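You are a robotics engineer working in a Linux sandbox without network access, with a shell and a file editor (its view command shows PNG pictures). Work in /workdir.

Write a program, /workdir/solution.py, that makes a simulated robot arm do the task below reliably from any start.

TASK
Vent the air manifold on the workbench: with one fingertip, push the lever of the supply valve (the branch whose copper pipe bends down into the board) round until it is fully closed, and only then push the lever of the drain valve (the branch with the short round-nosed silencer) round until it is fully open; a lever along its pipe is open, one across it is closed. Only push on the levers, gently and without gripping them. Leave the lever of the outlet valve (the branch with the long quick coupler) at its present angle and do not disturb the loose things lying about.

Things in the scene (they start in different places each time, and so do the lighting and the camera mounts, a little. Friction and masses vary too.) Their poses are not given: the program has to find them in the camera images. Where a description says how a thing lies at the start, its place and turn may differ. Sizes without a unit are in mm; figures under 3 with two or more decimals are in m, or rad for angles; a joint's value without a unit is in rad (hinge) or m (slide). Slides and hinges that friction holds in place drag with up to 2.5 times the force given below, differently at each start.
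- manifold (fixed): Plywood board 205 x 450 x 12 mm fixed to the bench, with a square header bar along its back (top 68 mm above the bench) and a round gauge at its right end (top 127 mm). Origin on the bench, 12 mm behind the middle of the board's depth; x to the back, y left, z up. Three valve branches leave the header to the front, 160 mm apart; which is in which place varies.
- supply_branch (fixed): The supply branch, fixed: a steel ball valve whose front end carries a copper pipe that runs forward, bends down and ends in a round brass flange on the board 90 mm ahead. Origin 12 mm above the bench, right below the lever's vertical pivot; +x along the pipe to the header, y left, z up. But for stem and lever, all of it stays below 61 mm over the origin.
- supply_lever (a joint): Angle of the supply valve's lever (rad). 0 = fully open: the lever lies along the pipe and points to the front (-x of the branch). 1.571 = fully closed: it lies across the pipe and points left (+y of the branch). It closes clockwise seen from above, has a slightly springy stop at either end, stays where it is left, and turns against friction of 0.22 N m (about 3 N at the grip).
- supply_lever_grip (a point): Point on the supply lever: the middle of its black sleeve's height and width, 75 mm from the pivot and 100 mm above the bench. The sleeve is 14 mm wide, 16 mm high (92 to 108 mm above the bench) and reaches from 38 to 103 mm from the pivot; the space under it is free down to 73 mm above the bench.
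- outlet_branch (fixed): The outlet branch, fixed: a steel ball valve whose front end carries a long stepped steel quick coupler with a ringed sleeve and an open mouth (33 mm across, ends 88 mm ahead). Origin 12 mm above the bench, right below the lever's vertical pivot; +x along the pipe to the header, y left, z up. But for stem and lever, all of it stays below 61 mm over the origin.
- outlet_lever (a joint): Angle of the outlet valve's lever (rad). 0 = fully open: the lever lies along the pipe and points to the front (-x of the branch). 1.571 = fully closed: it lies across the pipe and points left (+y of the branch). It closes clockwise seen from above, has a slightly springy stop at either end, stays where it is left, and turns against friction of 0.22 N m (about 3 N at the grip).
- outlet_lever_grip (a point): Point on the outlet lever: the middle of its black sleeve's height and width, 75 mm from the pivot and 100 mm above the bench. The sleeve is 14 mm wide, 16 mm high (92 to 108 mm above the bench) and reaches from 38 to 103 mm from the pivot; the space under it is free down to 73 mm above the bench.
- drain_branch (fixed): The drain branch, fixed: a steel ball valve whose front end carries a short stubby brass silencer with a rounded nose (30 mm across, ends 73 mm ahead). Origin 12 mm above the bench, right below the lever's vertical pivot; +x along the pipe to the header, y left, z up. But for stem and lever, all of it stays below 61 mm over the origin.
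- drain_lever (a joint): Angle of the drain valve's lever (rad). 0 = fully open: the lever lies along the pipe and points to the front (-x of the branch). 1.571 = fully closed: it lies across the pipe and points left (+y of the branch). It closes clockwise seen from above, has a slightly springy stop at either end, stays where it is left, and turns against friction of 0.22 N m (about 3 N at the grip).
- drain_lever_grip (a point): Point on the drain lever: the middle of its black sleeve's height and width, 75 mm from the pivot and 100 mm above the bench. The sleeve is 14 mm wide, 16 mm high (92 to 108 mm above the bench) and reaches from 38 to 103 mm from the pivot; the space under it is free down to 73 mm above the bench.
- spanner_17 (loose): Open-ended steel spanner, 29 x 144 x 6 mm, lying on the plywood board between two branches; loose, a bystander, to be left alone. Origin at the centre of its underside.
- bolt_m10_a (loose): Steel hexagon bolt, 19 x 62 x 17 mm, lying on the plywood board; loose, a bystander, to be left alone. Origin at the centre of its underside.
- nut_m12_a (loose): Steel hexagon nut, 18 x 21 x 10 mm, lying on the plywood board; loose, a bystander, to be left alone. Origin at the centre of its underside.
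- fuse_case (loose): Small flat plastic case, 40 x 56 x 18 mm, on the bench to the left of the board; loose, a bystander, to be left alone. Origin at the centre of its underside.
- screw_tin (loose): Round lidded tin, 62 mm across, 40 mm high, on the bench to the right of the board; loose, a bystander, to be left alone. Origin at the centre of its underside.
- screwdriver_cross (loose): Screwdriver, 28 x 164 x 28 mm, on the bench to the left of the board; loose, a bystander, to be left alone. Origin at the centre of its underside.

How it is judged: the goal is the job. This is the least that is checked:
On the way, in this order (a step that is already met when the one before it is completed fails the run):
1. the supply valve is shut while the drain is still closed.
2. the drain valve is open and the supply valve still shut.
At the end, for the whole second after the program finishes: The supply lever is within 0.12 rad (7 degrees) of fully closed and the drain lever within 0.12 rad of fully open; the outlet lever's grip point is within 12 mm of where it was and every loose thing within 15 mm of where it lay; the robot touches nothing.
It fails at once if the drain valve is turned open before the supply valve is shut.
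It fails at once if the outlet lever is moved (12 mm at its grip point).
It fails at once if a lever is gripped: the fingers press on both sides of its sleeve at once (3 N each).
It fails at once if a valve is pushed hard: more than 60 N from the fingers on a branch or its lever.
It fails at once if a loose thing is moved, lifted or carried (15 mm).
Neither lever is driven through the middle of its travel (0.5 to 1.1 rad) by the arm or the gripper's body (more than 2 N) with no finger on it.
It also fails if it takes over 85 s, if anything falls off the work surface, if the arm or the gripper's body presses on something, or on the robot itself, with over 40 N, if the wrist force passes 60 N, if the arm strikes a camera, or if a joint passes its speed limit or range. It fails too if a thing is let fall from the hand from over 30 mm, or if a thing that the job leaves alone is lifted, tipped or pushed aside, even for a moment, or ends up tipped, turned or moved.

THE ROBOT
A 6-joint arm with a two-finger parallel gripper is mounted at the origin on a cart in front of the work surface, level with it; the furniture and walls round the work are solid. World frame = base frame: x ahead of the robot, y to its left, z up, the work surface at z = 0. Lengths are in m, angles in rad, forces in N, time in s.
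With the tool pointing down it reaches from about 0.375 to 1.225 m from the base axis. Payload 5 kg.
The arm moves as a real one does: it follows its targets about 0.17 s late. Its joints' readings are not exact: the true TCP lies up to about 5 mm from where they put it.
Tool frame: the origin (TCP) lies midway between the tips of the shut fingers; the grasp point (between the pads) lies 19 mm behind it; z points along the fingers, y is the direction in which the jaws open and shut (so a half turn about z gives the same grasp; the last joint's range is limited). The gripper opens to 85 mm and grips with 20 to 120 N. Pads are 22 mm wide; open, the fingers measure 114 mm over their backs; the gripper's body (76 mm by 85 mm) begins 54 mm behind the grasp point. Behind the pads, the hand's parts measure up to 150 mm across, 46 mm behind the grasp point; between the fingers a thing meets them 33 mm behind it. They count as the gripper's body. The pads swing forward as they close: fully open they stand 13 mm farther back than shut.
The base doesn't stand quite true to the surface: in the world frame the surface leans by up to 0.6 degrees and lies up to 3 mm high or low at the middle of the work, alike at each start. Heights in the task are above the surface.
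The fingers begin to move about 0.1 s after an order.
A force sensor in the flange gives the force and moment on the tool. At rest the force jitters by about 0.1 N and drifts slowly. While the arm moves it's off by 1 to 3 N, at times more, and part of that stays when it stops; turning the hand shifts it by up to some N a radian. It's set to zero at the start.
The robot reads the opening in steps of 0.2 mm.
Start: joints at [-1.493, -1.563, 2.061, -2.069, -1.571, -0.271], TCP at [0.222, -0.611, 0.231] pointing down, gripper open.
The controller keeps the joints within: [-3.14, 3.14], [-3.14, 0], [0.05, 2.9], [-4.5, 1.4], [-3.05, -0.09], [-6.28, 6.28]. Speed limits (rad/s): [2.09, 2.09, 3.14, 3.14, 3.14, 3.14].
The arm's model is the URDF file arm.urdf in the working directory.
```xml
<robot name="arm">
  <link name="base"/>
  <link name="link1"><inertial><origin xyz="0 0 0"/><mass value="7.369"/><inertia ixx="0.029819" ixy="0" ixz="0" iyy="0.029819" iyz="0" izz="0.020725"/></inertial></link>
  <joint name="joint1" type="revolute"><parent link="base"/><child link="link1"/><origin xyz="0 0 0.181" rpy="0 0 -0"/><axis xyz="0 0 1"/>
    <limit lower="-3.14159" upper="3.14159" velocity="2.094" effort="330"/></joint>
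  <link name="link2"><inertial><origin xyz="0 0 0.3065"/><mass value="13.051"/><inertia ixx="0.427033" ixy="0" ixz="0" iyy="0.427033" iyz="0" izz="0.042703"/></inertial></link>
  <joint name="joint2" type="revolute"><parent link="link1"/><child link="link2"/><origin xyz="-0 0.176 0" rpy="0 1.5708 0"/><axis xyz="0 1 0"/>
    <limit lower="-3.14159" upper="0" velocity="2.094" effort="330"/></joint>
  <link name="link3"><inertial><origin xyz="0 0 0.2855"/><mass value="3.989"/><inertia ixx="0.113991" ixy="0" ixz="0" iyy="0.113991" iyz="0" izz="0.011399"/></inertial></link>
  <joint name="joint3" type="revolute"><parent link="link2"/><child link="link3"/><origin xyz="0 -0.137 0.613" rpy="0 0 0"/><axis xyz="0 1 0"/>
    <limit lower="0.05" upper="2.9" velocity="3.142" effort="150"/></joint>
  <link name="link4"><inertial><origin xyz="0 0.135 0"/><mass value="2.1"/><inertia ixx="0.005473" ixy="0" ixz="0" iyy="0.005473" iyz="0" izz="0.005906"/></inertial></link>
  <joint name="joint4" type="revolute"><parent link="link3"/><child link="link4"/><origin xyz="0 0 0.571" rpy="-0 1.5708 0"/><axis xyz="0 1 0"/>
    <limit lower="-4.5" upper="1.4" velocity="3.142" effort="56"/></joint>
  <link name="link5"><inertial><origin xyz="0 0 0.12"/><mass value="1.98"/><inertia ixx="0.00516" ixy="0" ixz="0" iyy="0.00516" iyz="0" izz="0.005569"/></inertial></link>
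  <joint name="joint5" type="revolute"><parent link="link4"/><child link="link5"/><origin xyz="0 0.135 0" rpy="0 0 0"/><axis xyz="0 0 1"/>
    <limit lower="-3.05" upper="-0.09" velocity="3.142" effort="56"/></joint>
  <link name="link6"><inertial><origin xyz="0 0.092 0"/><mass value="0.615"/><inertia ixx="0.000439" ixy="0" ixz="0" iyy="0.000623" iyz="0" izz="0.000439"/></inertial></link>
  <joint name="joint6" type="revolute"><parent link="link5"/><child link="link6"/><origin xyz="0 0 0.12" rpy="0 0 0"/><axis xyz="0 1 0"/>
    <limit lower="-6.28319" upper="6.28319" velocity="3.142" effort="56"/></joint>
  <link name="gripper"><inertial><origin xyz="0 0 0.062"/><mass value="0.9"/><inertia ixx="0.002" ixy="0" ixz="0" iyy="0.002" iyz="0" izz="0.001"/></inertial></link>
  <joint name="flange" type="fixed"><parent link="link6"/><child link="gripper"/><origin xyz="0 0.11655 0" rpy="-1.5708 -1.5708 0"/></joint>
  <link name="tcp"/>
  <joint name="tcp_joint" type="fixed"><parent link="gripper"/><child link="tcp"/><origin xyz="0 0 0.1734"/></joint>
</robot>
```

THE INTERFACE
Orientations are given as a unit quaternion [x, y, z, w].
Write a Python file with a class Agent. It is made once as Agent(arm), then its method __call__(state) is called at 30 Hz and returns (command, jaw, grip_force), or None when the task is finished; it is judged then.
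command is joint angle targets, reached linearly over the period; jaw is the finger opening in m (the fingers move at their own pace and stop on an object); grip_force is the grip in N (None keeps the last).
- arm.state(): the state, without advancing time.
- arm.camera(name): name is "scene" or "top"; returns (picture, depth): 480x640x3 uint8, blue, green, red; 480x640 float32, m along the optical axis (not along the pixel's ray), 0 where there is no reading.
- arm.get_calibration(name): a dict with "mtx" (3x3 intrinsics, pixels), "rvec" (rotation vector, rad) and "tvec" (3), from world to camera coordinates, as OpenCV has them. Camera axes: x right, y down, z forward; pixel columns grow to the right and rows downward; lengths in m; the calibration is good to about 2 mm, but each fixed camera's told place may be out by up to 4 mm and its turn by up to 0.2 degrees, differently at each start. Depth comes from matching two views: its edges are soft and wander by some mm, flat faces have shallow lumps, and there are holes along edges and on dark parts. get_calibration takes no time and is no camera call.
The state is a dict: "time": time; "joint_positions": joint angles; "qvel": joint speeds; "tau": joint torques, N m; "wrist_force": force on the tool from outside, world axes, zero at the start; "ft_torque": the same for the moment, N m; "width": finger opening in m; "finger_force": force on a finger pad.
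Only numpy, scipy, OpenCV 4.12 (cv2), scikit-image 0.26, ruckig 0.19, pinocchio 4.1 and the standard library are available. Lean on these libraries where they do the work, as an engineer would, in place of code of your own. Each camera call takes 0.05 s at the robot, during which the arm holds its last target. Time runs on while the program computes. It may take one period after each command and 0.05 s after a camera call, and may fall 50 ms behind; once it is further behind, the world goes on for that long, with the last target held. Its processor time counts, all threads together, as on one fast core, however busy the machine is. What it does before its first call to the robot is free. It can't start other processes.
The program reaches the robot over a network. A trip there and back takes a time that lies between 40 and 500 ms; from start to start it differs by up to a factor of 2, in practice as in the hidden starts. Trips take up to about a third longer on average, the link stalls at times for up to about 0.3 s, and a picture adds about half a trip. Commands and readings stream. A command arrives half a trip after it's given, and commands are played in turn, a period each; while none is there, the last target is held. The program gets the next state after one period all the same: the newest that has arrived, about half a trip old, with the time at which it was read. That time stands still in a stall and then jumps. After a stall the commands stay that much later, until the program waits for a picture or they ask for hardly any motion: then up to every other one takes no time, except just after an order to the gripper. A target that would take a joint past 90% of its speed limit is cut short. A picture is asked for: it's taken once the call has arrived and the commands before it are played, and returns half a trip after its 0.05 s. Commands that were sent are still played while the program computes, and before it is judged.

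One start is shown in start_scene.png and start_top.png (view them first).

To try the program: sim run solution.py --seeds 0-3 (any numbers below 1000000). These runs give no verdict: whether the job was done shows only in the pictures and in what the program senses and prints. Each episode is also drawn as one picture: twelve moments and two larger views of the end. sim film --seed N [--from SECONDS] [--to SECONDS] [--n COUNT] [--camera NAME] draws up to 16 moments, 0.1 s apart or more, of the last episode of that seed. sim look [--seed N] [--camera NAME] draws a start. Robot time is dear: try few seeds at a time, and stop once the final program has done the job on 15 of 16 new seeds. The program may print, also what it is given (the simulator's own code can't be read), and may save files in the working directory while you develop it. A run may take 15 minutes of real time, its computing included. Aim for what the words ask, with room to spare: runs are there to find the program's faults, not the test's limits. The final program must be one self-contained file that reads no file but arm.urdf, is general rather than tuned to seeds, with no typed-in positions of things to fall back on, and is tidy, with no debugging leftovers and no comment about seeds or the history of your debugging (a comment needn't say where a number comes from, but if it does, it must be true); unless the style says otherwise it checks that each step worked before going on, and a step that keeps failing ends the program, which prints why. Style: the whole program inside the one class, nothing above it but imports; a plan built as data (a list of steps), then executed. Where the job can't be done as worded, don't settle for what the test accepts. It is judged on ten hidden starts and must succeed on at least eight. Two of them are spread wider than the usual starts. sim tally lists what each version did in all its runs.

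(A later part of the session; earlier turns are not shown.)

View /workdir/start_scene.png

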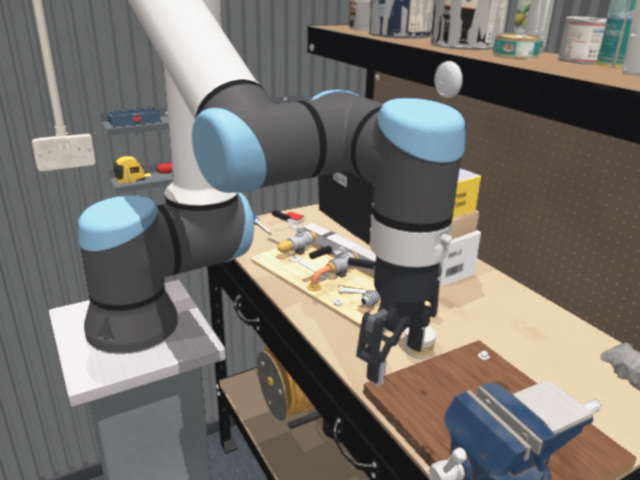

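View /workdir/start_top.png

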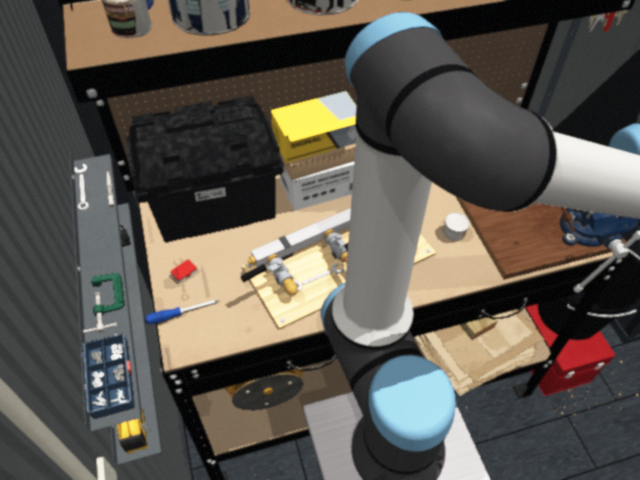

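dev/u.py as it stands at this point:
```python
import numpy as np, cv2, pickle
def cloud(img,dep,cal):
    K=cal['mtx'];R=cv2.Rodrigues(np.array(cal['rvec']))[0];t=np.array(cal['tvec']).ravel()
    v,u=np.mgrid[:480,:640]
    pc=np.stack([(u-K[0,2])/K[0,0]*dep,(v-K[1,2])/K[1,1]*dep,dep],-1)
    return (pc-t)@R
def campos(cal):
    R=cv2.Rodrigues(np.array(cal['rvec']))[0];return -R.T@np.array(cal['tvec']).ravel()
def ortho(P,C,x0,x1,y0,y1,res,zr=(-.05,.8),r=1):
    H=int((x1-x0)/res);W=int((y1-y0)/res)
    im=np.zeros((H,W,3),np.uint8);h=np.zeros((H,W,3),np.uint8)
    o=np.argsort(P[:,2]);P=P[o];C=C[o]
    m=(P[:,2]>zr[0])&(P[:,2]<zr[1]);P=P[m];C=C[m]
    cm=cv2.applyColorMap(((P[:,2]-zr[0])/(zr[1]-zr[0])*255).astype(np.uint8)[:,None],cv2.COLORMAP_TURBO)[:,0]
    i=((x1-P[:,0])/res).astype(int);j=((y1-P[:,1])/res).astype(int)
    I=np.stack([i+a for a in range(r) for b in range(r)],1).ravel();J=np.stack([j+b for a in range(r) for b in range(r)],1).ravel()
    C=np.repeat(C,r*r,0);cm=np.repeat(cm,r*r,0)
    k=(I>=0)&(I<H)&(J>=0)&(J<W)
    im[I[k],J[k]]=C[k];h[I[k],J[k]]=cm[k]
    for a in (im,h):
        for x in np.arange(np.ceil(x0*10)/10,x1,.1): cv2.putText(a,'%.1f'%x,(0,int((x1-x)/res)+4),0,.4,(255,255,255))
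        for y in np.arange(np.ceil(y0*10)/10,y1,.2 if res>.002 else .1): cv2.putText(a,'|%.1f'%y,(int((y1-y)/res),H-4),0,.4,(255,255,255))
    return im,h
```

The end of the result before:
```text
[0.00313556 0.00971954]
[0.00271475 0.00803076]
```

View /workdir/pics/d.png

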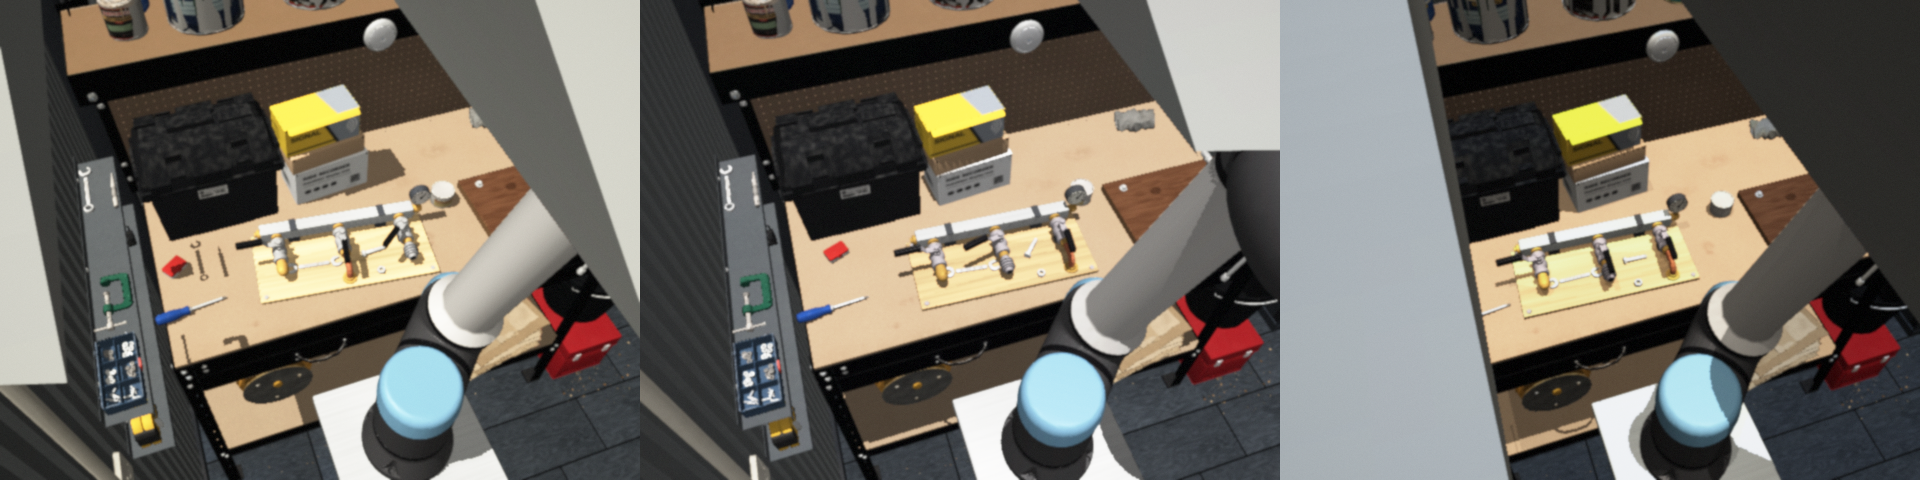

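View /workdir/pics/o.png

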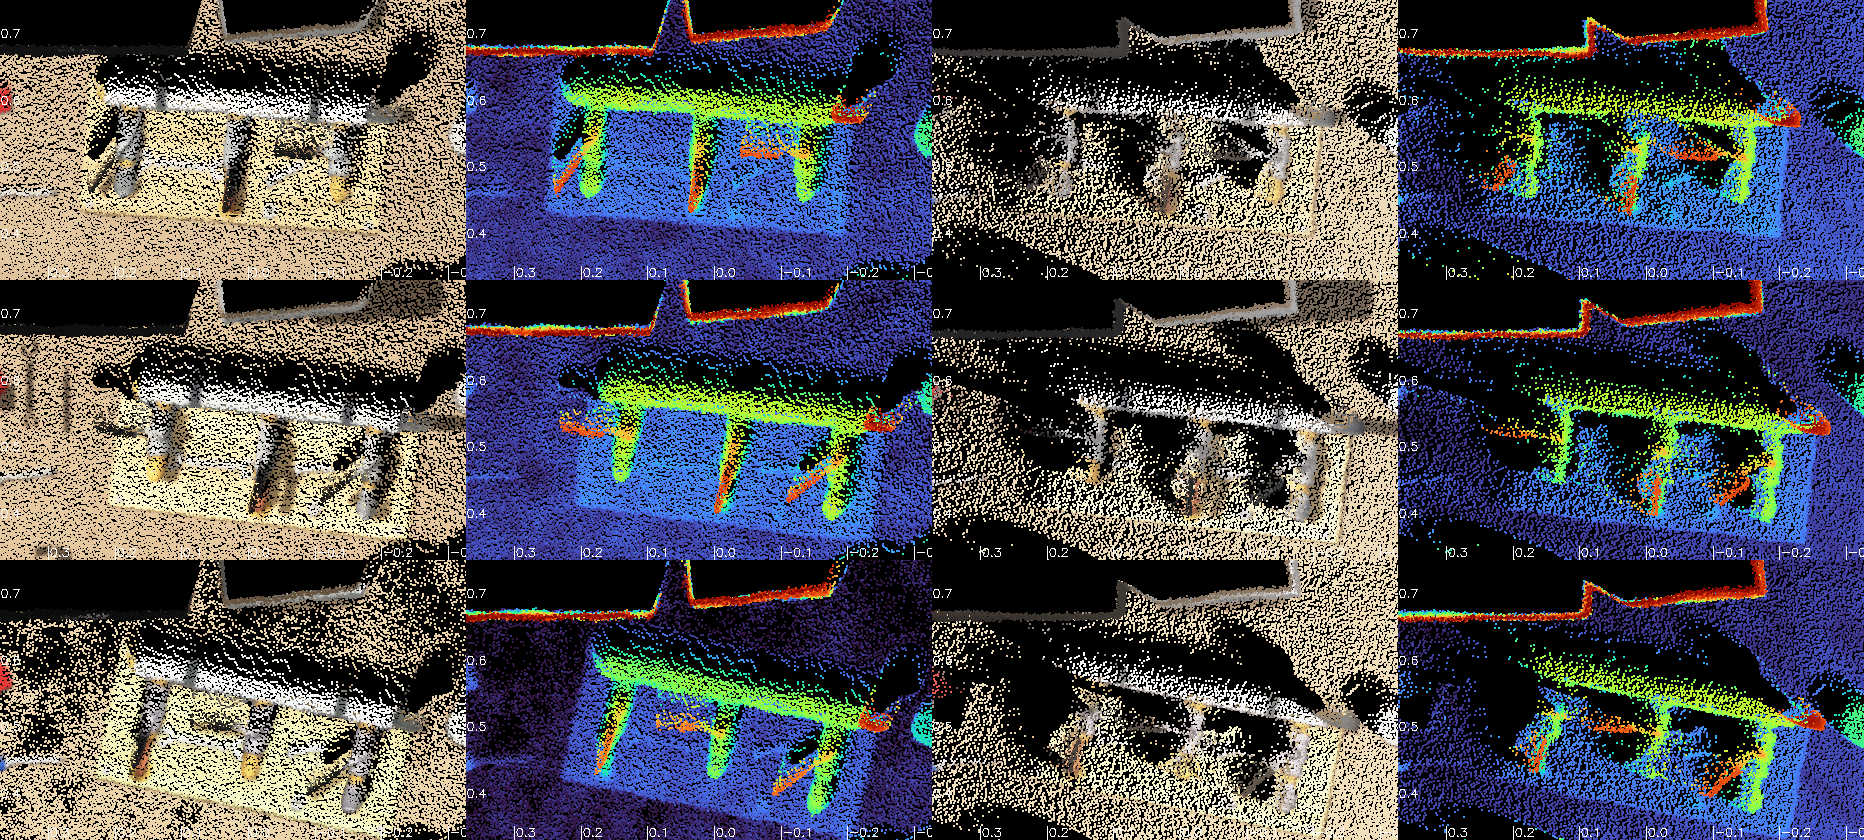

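```bash
cd /workdir/dev; cat > v4.py <<'E'
from u import *
import time
D=[pickle.load(open(f'../data/v{k}.pkl','rb')) for k in range(8)]
def level(P):
    m=(P[:,0]>.33)&(P[:,0]<.8)&(abs(P[:,1])<.42)&(abs(P[:,2])<.03)
    Q=P[m]
    if len(Q)<2000: return None
    A=np.c_[Q[:,0]-.5,Q[:,1],np.ones(len(Q))]
    c=np.array([0,0,np.percentile(Q[:,2],30)])
    for t in(.006,.005,.004,.004,.004):
        k=abs(A@c-Q[:,2])<t;c=np.linalg.lstsq(A[k],Q[k,2],rcond=None)[0]
    return c
def coarse(P):
    res=.004;x0,y0=.25,-.5
    def grid(m):
        g=np.histogram2d(P[m,0],P[m,1],[125,250],[[x0,x0+.5],[y0,y0+1]])[0];return cv2.GaussianBlur((g>0).astype(np.float32),(0,0),1)
    hi=grid((P[:,2]>.045)&(P[:,2]<.078));lo=grid(abs(P[:,2])<.025)
    best=(-9,)
    X,Y=np.mgrid[-30:31,-60:61]*res
    for yaw in np.arange(-.6,.6,.02):
        x=np.cos(yaw)*X+np.sin(yaw)*Y;y=-np.sin(yaw)*X+np.cos(yaw)*Y
        T=((abs(x-.068)<.017)&(abs(y)<.2))|((abs(y-np.clip(np.round(y/.16),-1,1)*.16)<.017)&(x>-.07)&(x<.06))
        T=T.astype(np.float32);T-=T.mean()
        r=cv2.matchTemplate(hi-.3*lo,T,cv2.TM_CCORR);i,j=np.unravel_index(r.argmax(),r.shape)
        if r.max()>best[0]:best=(r.max(),x0+(i+30.5)*res,y0+(j+60.5)*res,yaw)
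    return best
acc={'top':[],'scene':[]};W=[]
for k,d in enumerate(D):
  for n in acc:
    m=d[n][1]>.3;P=cloud(*d[n])[m];C=d[n][0][m];c=level(P)
    if c is None: continue
    W.append(P.copy())
    P[:,2]-=(P[:,0]-.5)*c[0]+P[:,1]*c[1]+c[2]
    b=coarse(P);print(k,n,c.round(4),np.round(b,3))
    cs,sn=np.cos(b[3]),np.sin(b[3]);Q=(P-[b[1],b[2],0])@np.array([[cs,-sn,0],[sn,cs,0],[0,0,1]])
    acc[n].append((Q,C))
W=np.vstack(W)
for y0 in np.arange(-.3,.4,.1):
  print(round(y0,1),[ (round(float(np.percentile(W[m,0],5)),3) if (m:=(W[:,1]>y0)&(W[:,1]<y0+.1)&(W[:,2]>z)&(W[:,2]<z+.04)&(W[:,0]>.6)).sum()>200 else 0) for z in np.arange(.14,.62,.04)])
ims=[]
for n in acc:
    Q=np.vstack([a for a,b in acc[n]]);C=np.vstack([b for a,b in acc[n]])
    m=(abs(Q[:,0])<.15)&(abs(Q[:,1])<.3)&(Q[:,2]<.14)&(Q[:,2]>-.01);Q=Q[m]
    def H(m,a,b,ra,rb):
        h=np.histogram2d(Q[m,a],Q[m,b],[int(round((ra[1]-ra[0])/.002)),int(round((rb[1]-rb[0])/.002))],[ra,rb])[0][::-1,::-1]
        im=cv2.resize(cv2.applyColorMap((np.sqrt(h/np.percentile(h,99.5)).clip(0,1)*255).astype(np.uint8),cv2.COLORMAP_INFERNO),None,fx=3,fy=3,interpolation=0)
        for t in np.arange(-.3,.3,.05):
            j=int((rb[1]-t)/.002*3);i=int((ra[1]-t)/.002*3)
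            cv2.line(im,(j,0),(j,2000),(90,90,0));cv2.line(im,(0,i),(2000,i),(90,90,0))
        return im
    yy=abs(Q[:,1]-np.clip(np.round(Q[:,1]/.16),-1,1)*.16)
    ims.append(np.vstack([H(Q[:,2]>.03,0,1,(-.15,.15),(-.3,.3)),H((abs(Q[:,0])<.04),2,1,(0,.15),(-.3,.3)),np.hstack([H(yy<.01,2,0,(0,.15),(-.15,.15)),H((yy>.04)&(abs(Q[:,1])<.16),2,0,(0,.15),(-.15,.15))])]))
cv2.imwrite('../pics/o.png',np.hstack(ims))
E
python v4.py
```

View /workdir/pics/o.png

```text
0 top [-0.0074 -0.0036 -0.0024] [ 1.031333e+03  5.280000e-01  1.800000e-02 -8.000000e-02]
0 scene [-0.0105 -0.0015  0.0028] [ 7.40019e+02  5.20000e-01  1.40000e-02 -6.00000e-02]
1 top [-0.0076 -0.0012 -0.0063] [ 1.056344e+03  4.920000e-01 -2.200000e-02 -4.000000e-02]
1 scene [-0.0068 -0.0012  0.0003] [ 7.31384e+02  4.92000e-01 -3.40000e-02 -6.00000e-02]
2 top [-0.0082 -0.0042 -0.0009] [ 1.026208e+03  4.960000e-01 -3.000000e-02 -1.200000e-01]
2 scene [-0.0083 -0.0014 -0.0014] [ 7.94406e+02  4.88000e-01 -3.00000e-02 -1.20000e-01]
3 top [-0.0115 -0.0083 -0.0018] [ 1.044025e+03  4.840000e-01 -6.600000e-02 -4.000000e-02]
3 scene [-0.0073 -0.0061 -0.0044] [ 7.59833e+02  4.76000e-01 -7.00000e-02 -4.00000e-02]
4 top [-0.0117 -0.0042 -0.0089] [ 1.063132e+03  4.880000e-01 -1.400000e-02 -2.200000e-01]
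4 scene [-0.0105 -0.0045 -0.0011] [ 7.40832e+02  4.84000e-01 -1.80000e-02 -2.20000e-01]
5 top [-0.006  -0.0038 -0.0064] [9.71136e+02 5.04000e-01 2.20000e-02 0.00000e+00]
5 scene [-0.0078 -0.0065 -0.0014] [ 7.80909e+02  4.96000e-01  1.40000e-02 -4.00000e-02]
6 scene [-0.0072 -0.0051  0.0001] [ 8.03398e+02  5.00000e-01 -6.20000e-02 -1.00000e-01]
7 top [-0.005  -0.0046 -0.0011] [ 1.013774e+03  5.240000e-01 -5.400000e-02  0.000000e+00]
7 scene [-0.0095 -0.0034 -0.0031] [ 8.1937e+02  5.1600e-01 -5.8000e-02  0.0000e+00]
-0.3 [0.892, 0.892, 0.893, 0.893, 0.894, 0.895, 0.888, 0, 0.663, 0.663, 0.668, 0.723]
-0.2 [0.707, 0.717, 0.713, 0.722, 0.892, 0.895, 0.887, 0, 0.646, 0.647, 0.669, 0.726]
-0.1 [0.695, 0.706, 0.701, 0.709, 0.89, 0.894, 0.886, 0, 0.664, 0.665, 0.669, 0.713]
0.0 [0.668, 0.653, 0.668, 0.699, 0.887, 0.893, 0.875, 0, 0.664, 0.664, 0.67, 0.752]
0.1 [0.659, 0.648, 0.653, 0.688, 0.884, 0.893, 0.868, 0, 0.664, 0.664, 0.67, 0.706]
0.2 [0.659, 0.648, 0.651, 0.683, 0.878, 0.894, 0.883, 0, 0.665, 0.665, 0.67, 0.713]
0.3 [0.658, 0.647, 0.654, 0.689, 0.881, 0.894, 0.884, 0, 0.665, 0.665, 0.671, 0.738]
```

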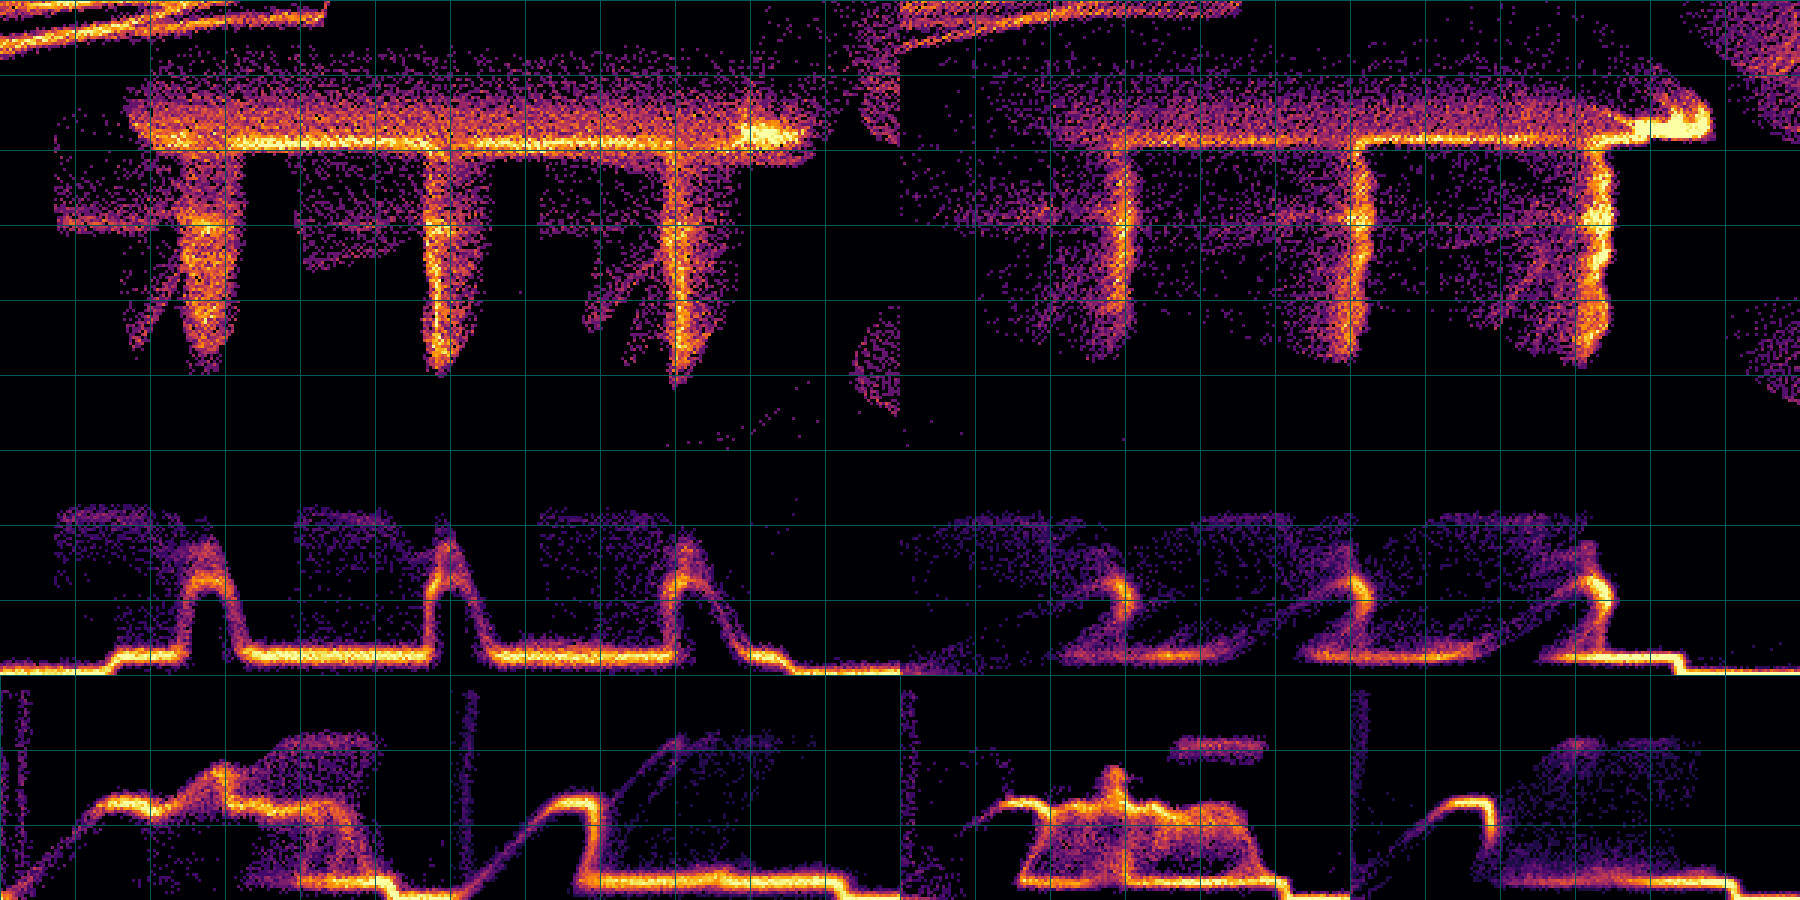

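```bash
cd /workdir; cat > solution.py <<'E'
import itertools
from types import SimpleNamespace

import cv2
import numpy as np
import pinocchio as pin
import ruckig
from scipy.ndimage import map_coordinates
from scipy.optimize import least_squares
from scipy.spatial.transform import Rotation


class Agent:
    """Vents the air manifold: shuts the supply valve, then opens the drain valve.

    A model of the manifold is fitted to each camera that can see it. A lever is
    pushed round with the back of one fingertip until the wrist feels the end
    stop, and the cameras confirm its angle before the plan goes on.

    The manifold frame has its origin on the bench below the middle pivot, x
    towards the header, y left and z up. A manifold pose is (x, y, yaw).
    """

    class Failure(Exception):
        """A step did not work; the message says why."""

    PERIOD = 1 / 30
    TRIES = 3
    LAST_TRY_TIME = 62.0        # a try begun later could overrun the time limit

    # The manifold.
    OPEN, CLOSED = 0.0, np.pi / 2
    SLOTS = (0.16, 0.0, -0.16)  # y of the three pivots
    PIPE_Z, PIPE_RADIUS = 0.050, 0.017
    HEADER_CENTRE = np.array([0.066, 0.0, 0.052])
    HEADER_HALF = np.array([0.016, 0.195, 0.016])
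    SLEEVE_SPAN, SLEEVE_HALF_WIDTH, SLEEVE_Z = (0.038, 0.103), 0.007, (0.092, 0.108)
    ANGLE_TOLERANCE = 0.09

    # The arm swung back, out of both cameras' view of the bench.
    LOOKOUT = np.array([-2.35, -1.38, 1.78, -1.971, -1.571, -0.271])

    # Pushing.
    GRIP_FORCE = 40.0
    FINGER_THICKNESS = 0.012
    PUSH_RADIUS = 0.080
    TIP_Z, HOVER_Z = 0.087, 0.200
    GAP = 0.020                 # between finger and sleeve on the way down
    LEAN = 0.25                 # keeps the hand off what stands behind the header
    STOP_WINDOW = 0.018         # the stop is felt for this far either side of its place
    SWEEP_SPEED, CREEP_SPEED = 0.030, 0.006
    CREEP_LEAD = 0.003          # the most that the target may run ahead of the arm
    BUMP_FORCE, JAM_FORCE, STOP_FORCE = 8.0, 18.0, 4.0

    def __init__(self, arm):
        self.arm = arm
        self.model = pin.buildModelFromUrdf("arm.urdf")
        self.data = self.model.createData()
        self.tcp = self.model.getFrameId("tcp")
        self.state = None
        self.target = None      # the last joint command
        self.fits = {}          # camera name -> its bench plane and manifold pose
        self.frame = None       # manifold frame in the world
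        self.slots = {}         # valve name -> y of its pivot
        self.angles = {}        # valve name -> lever angle at the last look
        self.outlet_angle = None
        plan = [
            ("find the manifold", self.survey, ()),
            ("shut the supply valve", self.turn_valve, ("supply", self.CLOSED)),
            ("open the drain valve", self.turn_valve, ("drain", self.OPEN)),
            ("confirm that the manifold is vented", self.confirm,
             ({"supply": self.CLOSED, "drain": self.OPEN},)),
        ]
        self.commands = self.execute(plan)

    def __call__(self, state):
        self.state = state
        if self.target is None:
            self.target = np.array(state["joint_positions"], float)
        command = next(self.commands, None)
        if command is None:
            return None
        self.target = command
        return command, 0.0, self.GRIP_FORCE

    # ------------------------------------------------------------------ steps

    def execute(self, plan):
        """Yield the joint commands of each step in turn; give up on one that keeps failing."""
        for title, step, args in plan:
            for attempt in range(1, self.TRIES + 1):
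                try:
                    yield from step(*args)
                    break
                except self.Failure as why:
                    print(f"Could not {title}: {why}.")
                if attempt == self.TRIES or self.state["time"] > self.LAST_TRY_TIME:
                    print("Giving up: no tries or no time left.")
                    return
        print("Done: the supply valve is shut and the drain valve is open.")

    def survey(self):
        """Find the manifold, which branch is which, and how the levers stand."""
        yield from self.move_joints(self.LOOKOUT)
        self.fits, views = {}, []
        for view in [self.capture(name) for name in ("top", "scene")]:
            fit = self.fit_manifold(view)
            if fit is not None:
                self.fits[view.name] = fit
                views.append(view)
        if not views:
            raise self.Failure("neither camera shows it")
        self.frame = self.fuse_fits()
        self.slots = self.identify_branches(views)
        self.angles = self.measure_levers(views)
        self.outlet_angle = self.angles["outlet"]

    def turn_valve(self, valve, goal):
        """Push a lever to its stop at the goal angle, then look whether it is there."""
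        try:
            yield from self.push_lever(valve, goal)
        finally:
            pass
        yield from self.move_joints(self.LOOKOUT)
        self.angles = self.measure_levers([self.capture(name) for name in self.fits])
        self.check_angle(valve, goal)

    def confirm(self, goals):
        """Check all three levers against the last look."""
        yield from self.settle()
        for valve, goal in {**goals, "outlet": self.outlet_angle}.items():
            self.check_angle(valve, goal)

    def check_angle(self, valve, goal):
        angle = self.angles[valve]
        if abs(angle - goal) > self.ANGLE_TOLERANCE:
            raise self.Failure(f"the {valve} lever is at {angle:.2f} rad, not {goal:.2f}")

    # ------------------------------------------------------------- perception

    def capture(self, name):
        picture, depth = self.arm.camera(name)
        calibration = self.arm.get_calibration(name)
        rotation = cv2.Rodrigues(np.array(calibration["rvec"], float))[0]
        grey = cv2.cvtColor(picture, cv2.COLOR_BGR2GRAY).astype(np.float32)
        return SimpleNamespace(
            name=name, picture=picture, depth=depth, grey=grey,
            matrix=np.array(calibration["mtx"], float),
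            from_world=pin.SE3(rotation, np.array(calibration["tvec"], float).ravel()))

    @staticmethod
    def transform(placement, points):
        return points @ placement.rotation.T + placement.translation

    @staticmethod
    def planar(pose):
        return pin.SE3(pin.rpy.rpyToMatrix(0, 0, pose[2]), np.array([pose[0], pose[1], 0.0]))

    def project(self, view, frame, points):
        """Pixels (column, row) of points given in the frame."""
        rays = self.transform(view.from_world * frame, points) @ view.matrix.T
        return rays[..., :2] / rays[..., 2:]

    @staticmethod
    def sample(image, pixels):
        return map_coordinates(image, [pixels[..., 1], pixels[..., 0]], order=1, mode="nearest")

    def point_cloud(self, view):
        """World points near bench height, within the arm's working area."""
        rows, columns = np.nonzero(view.depth > 0)
        rays = np.c_[columns, rows, np.ones(len(rows))] @ np.linalg.inv(view.matrix).T
        points = self.transform(view.from_world.inverse(), rays * view.depth[rows, columns, None])
        return points[np.all((points > [0.25, -0.5, -0.03]) & (points < [0.85, 0.5, 0.14]), axis=1)]

    def fit_manifold(self, view):
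        """The bench plane and the manifold frame as this camera sees them, or None."""
        points = self.point_cloud(view)
        if len(points) < 5000:
            return None
        bench = self.fit_bench(points)
        points = self.transform(bench.inverse(), points)
        pose, match = self.search_pose(points)
        if match < 0.3:
            return None
        frame = bench * self.planar(self.refine_pose(points, pose))
        return self.align_to_sleeves(view, frame)

    @staticmethod
    def fit_bench(points):
        """A frame in the plane of the bench top."""
        design = np.c_[points[:, :2], np.ones(len(points))]
        plane = np.array([0.0, 0.0, np.percentile(points[:, 2], 20)])
        for band in (0.007, 0.006, 0.005, 0.004, 0.004, 0.004):
            near = np.abs(design @ plane - points[:, 2]) < band
            plane = np.linalg.lstsq(design[near], points[near, 2], rcond=None)[0]
        return pin.SE3(pin.exp3(np.array([plane[1], -plane[0], 0.0])), np.array([0, 0, plane[2]]))

    def off_pipe(self, y):
        """Sideways distance from the nearest of the three pipes."""
        return np.abs(y[..., None] - self.SLOTS).min(axis=-1)

    def search_pose(self, points):
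        """Match the outline of header and pipes to a plan view; return pose and correlation."""
        cell, half = 0.004, np.array([25, 56])
        corner = points[:, :2].min(axis=0) - cell * half
        cells = ((points[:, :2] - corner) / cell).round().astype(int)
        raised = np.zeros(cells.max(axis=0) + half + 1, np.float32)
        raised[tuple(cells[np.abs(points[:, 2] - 0.061) < 0.016].T)] = 1
        raised = cv2.GaussianBlur(raised, (0, 0), 1)
        grid = np.mgrid[-half[0]:half[0] + 1, -half[1]:half[1] + 1] * cell
        best = (None, -1.0)
        for yaw in np.arange(-0.7, 0.71, 0.035):
            x = np.cos(yaw) * grid[0] + np.sin(yaw) * grid[1]
            y = np.cos(yaw) * grid[1] - np.sin(yaw) * grid[0]
            header = ((np.abs(x - self.HEADER_CENTRE[0]) < self.HEADER_HALF[0])
                      & (np.abs(y) < self.HEADER_HALF[1]))
            pipes = (self.off_pipe(y) < self.PIPE_RADIUS) & (np.abs(x + 0.01) < 0.06)
            scores = cv2.matchTemplate(raised, np.float32(header | pipes), cv2.TM_CCOEFF_NORMED)
            if scores.max() > best[1]:
                peak = np.array(np.unravel_index(scores.argmax(), scores.shape))
                best = (np.r_[corner + (peak + half) * cell, yaw], scores.max())
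        return best

    def refine_pose(self, points, pose):
        """Robust fit of the header and the valve bodies to the depth points."""
        def distances(pose, points):
            local = self.transform(self.planar(pose).inverse(), points)
            outside = np.abs(local - self.HEADER_CENTRE) - self.HEADER_HALF
            header = (np.linalg.norm(np.maximum(outside, 0), axis=1)
                      + np.minimum(outside.max(axis=1), 0))
            axis = np.c_[np.maximum(np.abs(local[:, 0] - 0.015) - 0.035, 0),
                         self.off_pipe(local[:, 1]), local[:, 2] - self.PIPE_Z]
            return np.minimum(header, np.linalg.norm(axis, axis=1) - self.PIPE_RADIUS)

        points = points[(points[:, 2] > 0.04) & (points[:, 2] < 0.072)]
        in_front = self.transform(self.planar(pose).inverse(), points)[:, 0] < -0.03
        points = points[(distances(pose, points) < 0.012) & ~in_front]
        return least_squares(distances, pose, args=(points,), loss="cauchy", f_scale=0.002,
                             x_scale=[1, 1, 5], max_nfev=30).x

    def sleeve_scores(self, view, frame, slot, angles, shifts):
        """How well a dark sleeve's outline fits the picture, for each angle and pixel shift."""
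        width = self.SLEEVE_HALF_WIDTH
        corners = np.array(list(itertools.product(self.SLEEVE_SPAN, (-width, width), self.SLEEVE_Z)))
        edges, normals = [], []
        for angle in angles:
            lever = frame * self.planar((0.0, slot, np.pi - angle))
            hull = cv2.convexHull(np.float32(self.project(view, lever, corners)))[:, 0]
            sides = np.roll(hull, -1, axis=0) - hull
            lengths = np.linalg.norm(sides, axis=1)
            ends = np.cumsum(lengths)
            along = (np.arange(60) + 0.5) / 60 * ends[-1]
            side = np.searchsorted(ends, along)
            tangent = sides[side] / lengths[side, None]
            edges.append(hull[side] + tangent * (along - ends[side] + lengths[side])[:, None])
            normals.append(tangent[:, ::-1] * [1, -1])
        edges = np.array(edges)[:, None] + np.asarray(shifts)[None, :, None]
        step = 1.3 * np.array(normals)[:, None]
        inside, outside = self.sample(view.grey, edges - step), self.sample(view.grey, edges + step)
        return ((outside - inside) / (outside + inside + 20)).mean(axis=-1)

    def lever_angle(self, view, frame, slot):
        """The best fitting angle of one lever, and its score."""
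        angles = np.arange(self.OPEN - 0.2, self.CLOSED + 0.2, 0.01)
        scores = self.sleeve_scores(view, frame, slot, angles, np.zeros((1, 2)))[:, 0]
        return angles[scores.argmax()], scores.max()

    def align_to_sleeves(self, view, frame):
        """Slide the frame along the bench until the three sleeves fit the picture best."""
        steps = np.arange(-0.009, 0.0091, 0.001)
        slides = np.array([(x, y, 0.0) for x in steps for y in steps])
        total = -0.02 * (np.linalg.norm(slides, axis=1) / 0.005) ** 2
        for slot in self.SLOTS:
            pivot = np.array([0.0, slot, np.mean(self.SLEEVE_Z)])
            shifts = self.project(view, frame, pivot + slides) - self.project(view, frame, pivot)
            angles = self.lever_angle(view, frame, slot)[0] + np.arange(-0.14, 0.141, 0.02)
            total = total + self.sleeve_scores(view, frame, slot, angles, shifts).max(axis=0)
        return frame * pin.SE3(np.eye(3), slides[total.argmax()])

    def fuse_fits(self):
        """The mean of the cameras' manifold frames."""
        frames = list(self.fits.values())
        origins = np.array([frame.translation for frame in frames])
        if np.ptp(origins, axis=0).max() > 0.025:
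            raise self.Failure("the cameras disagree about where it is")
        rotation = Rotation.from_matrix([frame.rotation for frame in frames]).mean().as_matrix()
        # The bench is at z = 0 about as exactly as the cameras can tell.
        return pin.SE3(rotation, origins.mean(axis=0) * [1, 1, 0.5])

    def identify_branches(self, views):
        """Tell the branches by their front ends: copper pipe, brass silencer, steel coupler."""
        bend = np.linspace(0, np.pi / 2, 12)
        line = np.linspace(0, 1, 12)
        spines = {
            "supply": np.c_[-0.062 - 0.028 * np.sin(bend), 0 * bend, 0.022 + 0.028 * np.cos(bend)],
            "drain": np.c_[-0.045 - 0.020 * line, 0 * line, self.PIPE_Z + 0 * line],
            "outlet": np.c_[-0.058 - 0.022 * line, 0 * line, self.PIPE_Z + 0 * line],
        }
        share = dict.fromkeys(itertools.product(spines, self.SLOTS), 0.0)
        for view in views:
            hue, saturation, value = cv2.split(cv2.cvtColor(view.picture, cv2.COLOR_BGR2HSV))
            colours = {
                "supply": (saturation > 100) & ((hue < 14) | (hue > 175)),
                "drain": (saturation > 110) & (hue >= 14) & (hue < 30),
                "outlet": saturation < 60,
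            }
            for valve, spine in spines.items():
                mask = np.float32(colours[valve] & (value > 60))
                for slot in self.SLOTS:
                    pixels = self.project(view, self.fits[view.name], spine + [0, slot, 0])
                    share[valve, slot] += self.sample(mask, pixels).mean() / len(views)
        ranking = sorted((sum(share[pair] for pair in zip(spines, order)), order)
                         for order in itertools.permutations(self.SLOTS))
        self.dbg = share, ranking
        if ranking[-1][0] - ranking[-2][0] < 0.4:
            raise self.Failure("its branches cannot be told apart")
        return dict(zip(spines, ranking[-1][1]))

    def measure_levers(self, views):
        """Each lever's angle, from the cameras that show its sleeve."""
        angles = {}
        for valve, slot in self.slots.items():
            seen = np.array([self.lever_angle(view, self.fits[view.name], slot) for view in views])
            best_angle, best_score = seen[seen[:, 1].argmax()]
            if best_score < 0.1:
                raise self.Failure(f"the {valve} lever cannot be seen")
            seen = seen[np.abs(seen[:, 0] - best_angle) < 0.15]
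            angles[valve] = np.average(seen[:, 0], weights=seen[:, 1] ** 2)
        return angles
E
cat > dev/pv.py <<'E'
import sys,os,time,glob;os.chdir('/workdir');sys.path[:0]=['.','dev']
from u import *
from solution import Agent
import itertools
np.set_printoptions(precision=3,suppress=True,linewidth=200)
class Arm:
    def camera(s,n): return s.d[n][:2]
    def get_calibration(s,n): return s.d[n][2]
arm=Arm();tiles=[]
for f in sys.argv[1:]:
    arm.d=pickle.load(open(f,'rb'));a=Agent(arm);row=[]
    for n in('top','scene'):
        t=time.process_time();v=a.capture(n);fr=a.fit_manifold(v);t=time.process_time()-t
        if fr is None: print(f,n,'none');row.append(np.zeros((420,840,3),np.uint8));continue
        P=a.point_cloud(v);b=a.fit_bench(P);P=a.transform(b.inverse(),P);p,m=a.search_pose(P);p2=a.refine_pose(P,p)
        sl=((b*a.planar(p2)).inverse()*fr).translation
        a.fits={n:fr}
        try: a.slots=a.identify_branches([v])
        except a.Failure as e: print(e)
        L=np.array([a.lever_angle(v,fr,s) for s in a.SLOTS])
        print(f[5:],n.ljust(5),'%.2fs m%.2f'%(t,m),fr.translation,'%.3f'%p2[2],sl[:2]*1e3,L[:,0],L[:,1],''.join(k[0] for k in sorted(a.slots,key=lambda k:-a.slots[k])),np.array([a.dbg[0][k] for k in a.slots.items()]) if hasattr(a,'dbg') else '', '%.2f'%(a.dbg[1][-1][0]-a.dbg[1][-2][0]) if hasattr(a,'dbg') else '')
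        u0,v0=a.project(v,fr,np.array([0,0.02,.06])).astype(int)-[120,60]
        im=cv2.resize(v.picture[v0:v0+120,u0:u0+240],None,fx=3.5,fy=3.5,interpolation=cv2.INTER_CUBIC)
        def hull(F,c,col): cv2.polylines(im,[cv2.convexHull(((a.project(v,F,c)-[u0,v0]+.5)*3.5-.5).round().astype(np.int32))],True,col)
        for s,(ang,_) in zip(a.SLOTS,L):
            hull(fr*a.planar((0,s,np.pi-ang)),np.array(list(itertools.product(a.SLEEVE_SPAN,(-.007,.007),a.SLEEVE_Z))),(0,255,0))
            hull(fr,np.array([[0,s,.05],[0,s,.09]]),(0,0,255))
        hull(fr,a.HEADER_CENTRE+a.HEADER_HALF*np.array(list(itertools.product((-1,1),(-1,1),(1,)))),(255,0,0))
        row.append(im)
    tiles.append(np.hstack(row))
for g in range(0,len(tiles),4): cv2.imwrite(f'pics/c{g//4}.png',np.vstack(tiles[g:g+4]))
E
python dev/pv.py data/v?.pkl
```

View /workdir/pics/c1.png

```text
its branches cannot be told apart
v0.pkl top   0.55s m1.00 [ 0.322  0.212 -0.002] -0.665 [0. 0.] [ 0.52 -0.14  1.21] [0.151 0.018 0.177]  [] 0.00
its branches cannot be told apart
v0.pkl scene 0.52s m1.00 [ 0.843  0.156 -0.001] -0.525 [0. 0.] [0.79 0.99 0.37] [0.046 0.039 0.014]  [] 0.00
its branches cannot be told apart
v1.pkl top   0.52s m1.00 [ 0.269  0.095 -0.005] -0.726 [1. 3.] [0.75 0.5  1.77] [0.035 0.137 0.102]  [] 0.00
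its branches cannot be told apart
v1.pkl scene 0.51s m1.00 [ 0.317 -0.438  0.002] -0.595 [3. 0.] [-0.2   0.75  1.1 ] [0.022 0.023 0.143]  [] 0.00
its branches cannot be told apart
v2.pkl top   0.50s m1.00 [ 0.85   0.298 -0.005] -0.700 [-0.  3.] [0.97 1.55 0.99] [0.14  0.067 0.187]  [] 0.00
its branches cannot be told apart
v2.pkl scene 0.50s m1.00 [ 0.724 -0.431 -0.003] -0.665 [-1. -0.] [ 0.34 -0.01  0.96] [0.072 0.037 0.005]  [] 0.38
its branches cannot be told apart
v3.pkl top   0.50s m1.00 [ 0.284  0.187 -0.001] -0.595 [2. 5.] [ 1.16 -0.03  1.1 ] [0.114 0.126 0.256]  [] 0.00
its branches cannot be told apart
v3.pkl scene 0.51s m1.00 [ 0.333  0.27  -0.005] -2.232 [ 0. -5.] [ 1.5   1.12 -0.1 ] [0.093 0.051 0.   ]  [] 0.00
its branches cannot be told apart
v4.pkl top   0.51s m1.00 [ 0.486  0.422 -0.011] -0.560 [-4.  0.] [0.05 0.53 0.84] [0.037 0.025 0.15 ]  [] 0.00
its branches cannot be told apart
v4.pkl scene 0.53s m1.00 [ 0.654 -0.476 -0.   ] -0.630 [1. 1.] [1.28 0.23 0.13] [0.072 0.001 0.028]  [] 0.34
its branches cannot be told apart
v5.pkl top   0.50s m1.00 [ 0.741 -0.45  -0.006] 0.000 [1. 2.] [0.35 0.77 0.29] [0.001 0.003 0.113]  [] 0.00
its branches cannot be told apart
v5.pkl scene 0.51s m1.00 [ 0.846  0.202 -0.005] -0.455 [ 2. -1.] [1.68 1.01 0.16] [0.113 0.052 0.029]  [] 0.00
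data/v6.pkl top none
its branches cannot be told apart
v6.pkl scene 0.52s m1.00 [ 0.302 -0.469  0.004] -0.560 [2. 0.] [0.87 1.54 1.29] [0.04  0.017 0.066]  [] 0.00
its branches cannot be told apart
v7.pkl top   0.51s m1.00 [ 0.735 -0.49   0.   ] -0.490 [0. 2.] [1.2  0.27 1.77] [0.19  0.002 0.061]  [] 0.00
its branches cannot be told apart
v7.pkl scene 0.51s m1.00 [ 0.842  0.147 -0.007] -0.595 [-0. -1.] [1.35 0.76 0.81] [0.063 0.018 0.025]  [] 0.00
Traceback (most recent call last):
  File "/workdir/dev/pv.py", line 31, in <module>
    for g in range(0,len(tiles),4): cv2.imwrite(f'pics/c{g//4}.png',np.vstack(tiles[g:g+4]))
                                                                    ~~~~~~~~~^^^^^^^^^^^^^^
ValueError: all the input array dimensions except for the concatenation axis must match exactly, but along dimension 1, the array at index 0 has size 1680 and the array at index 2 has size 1670
```

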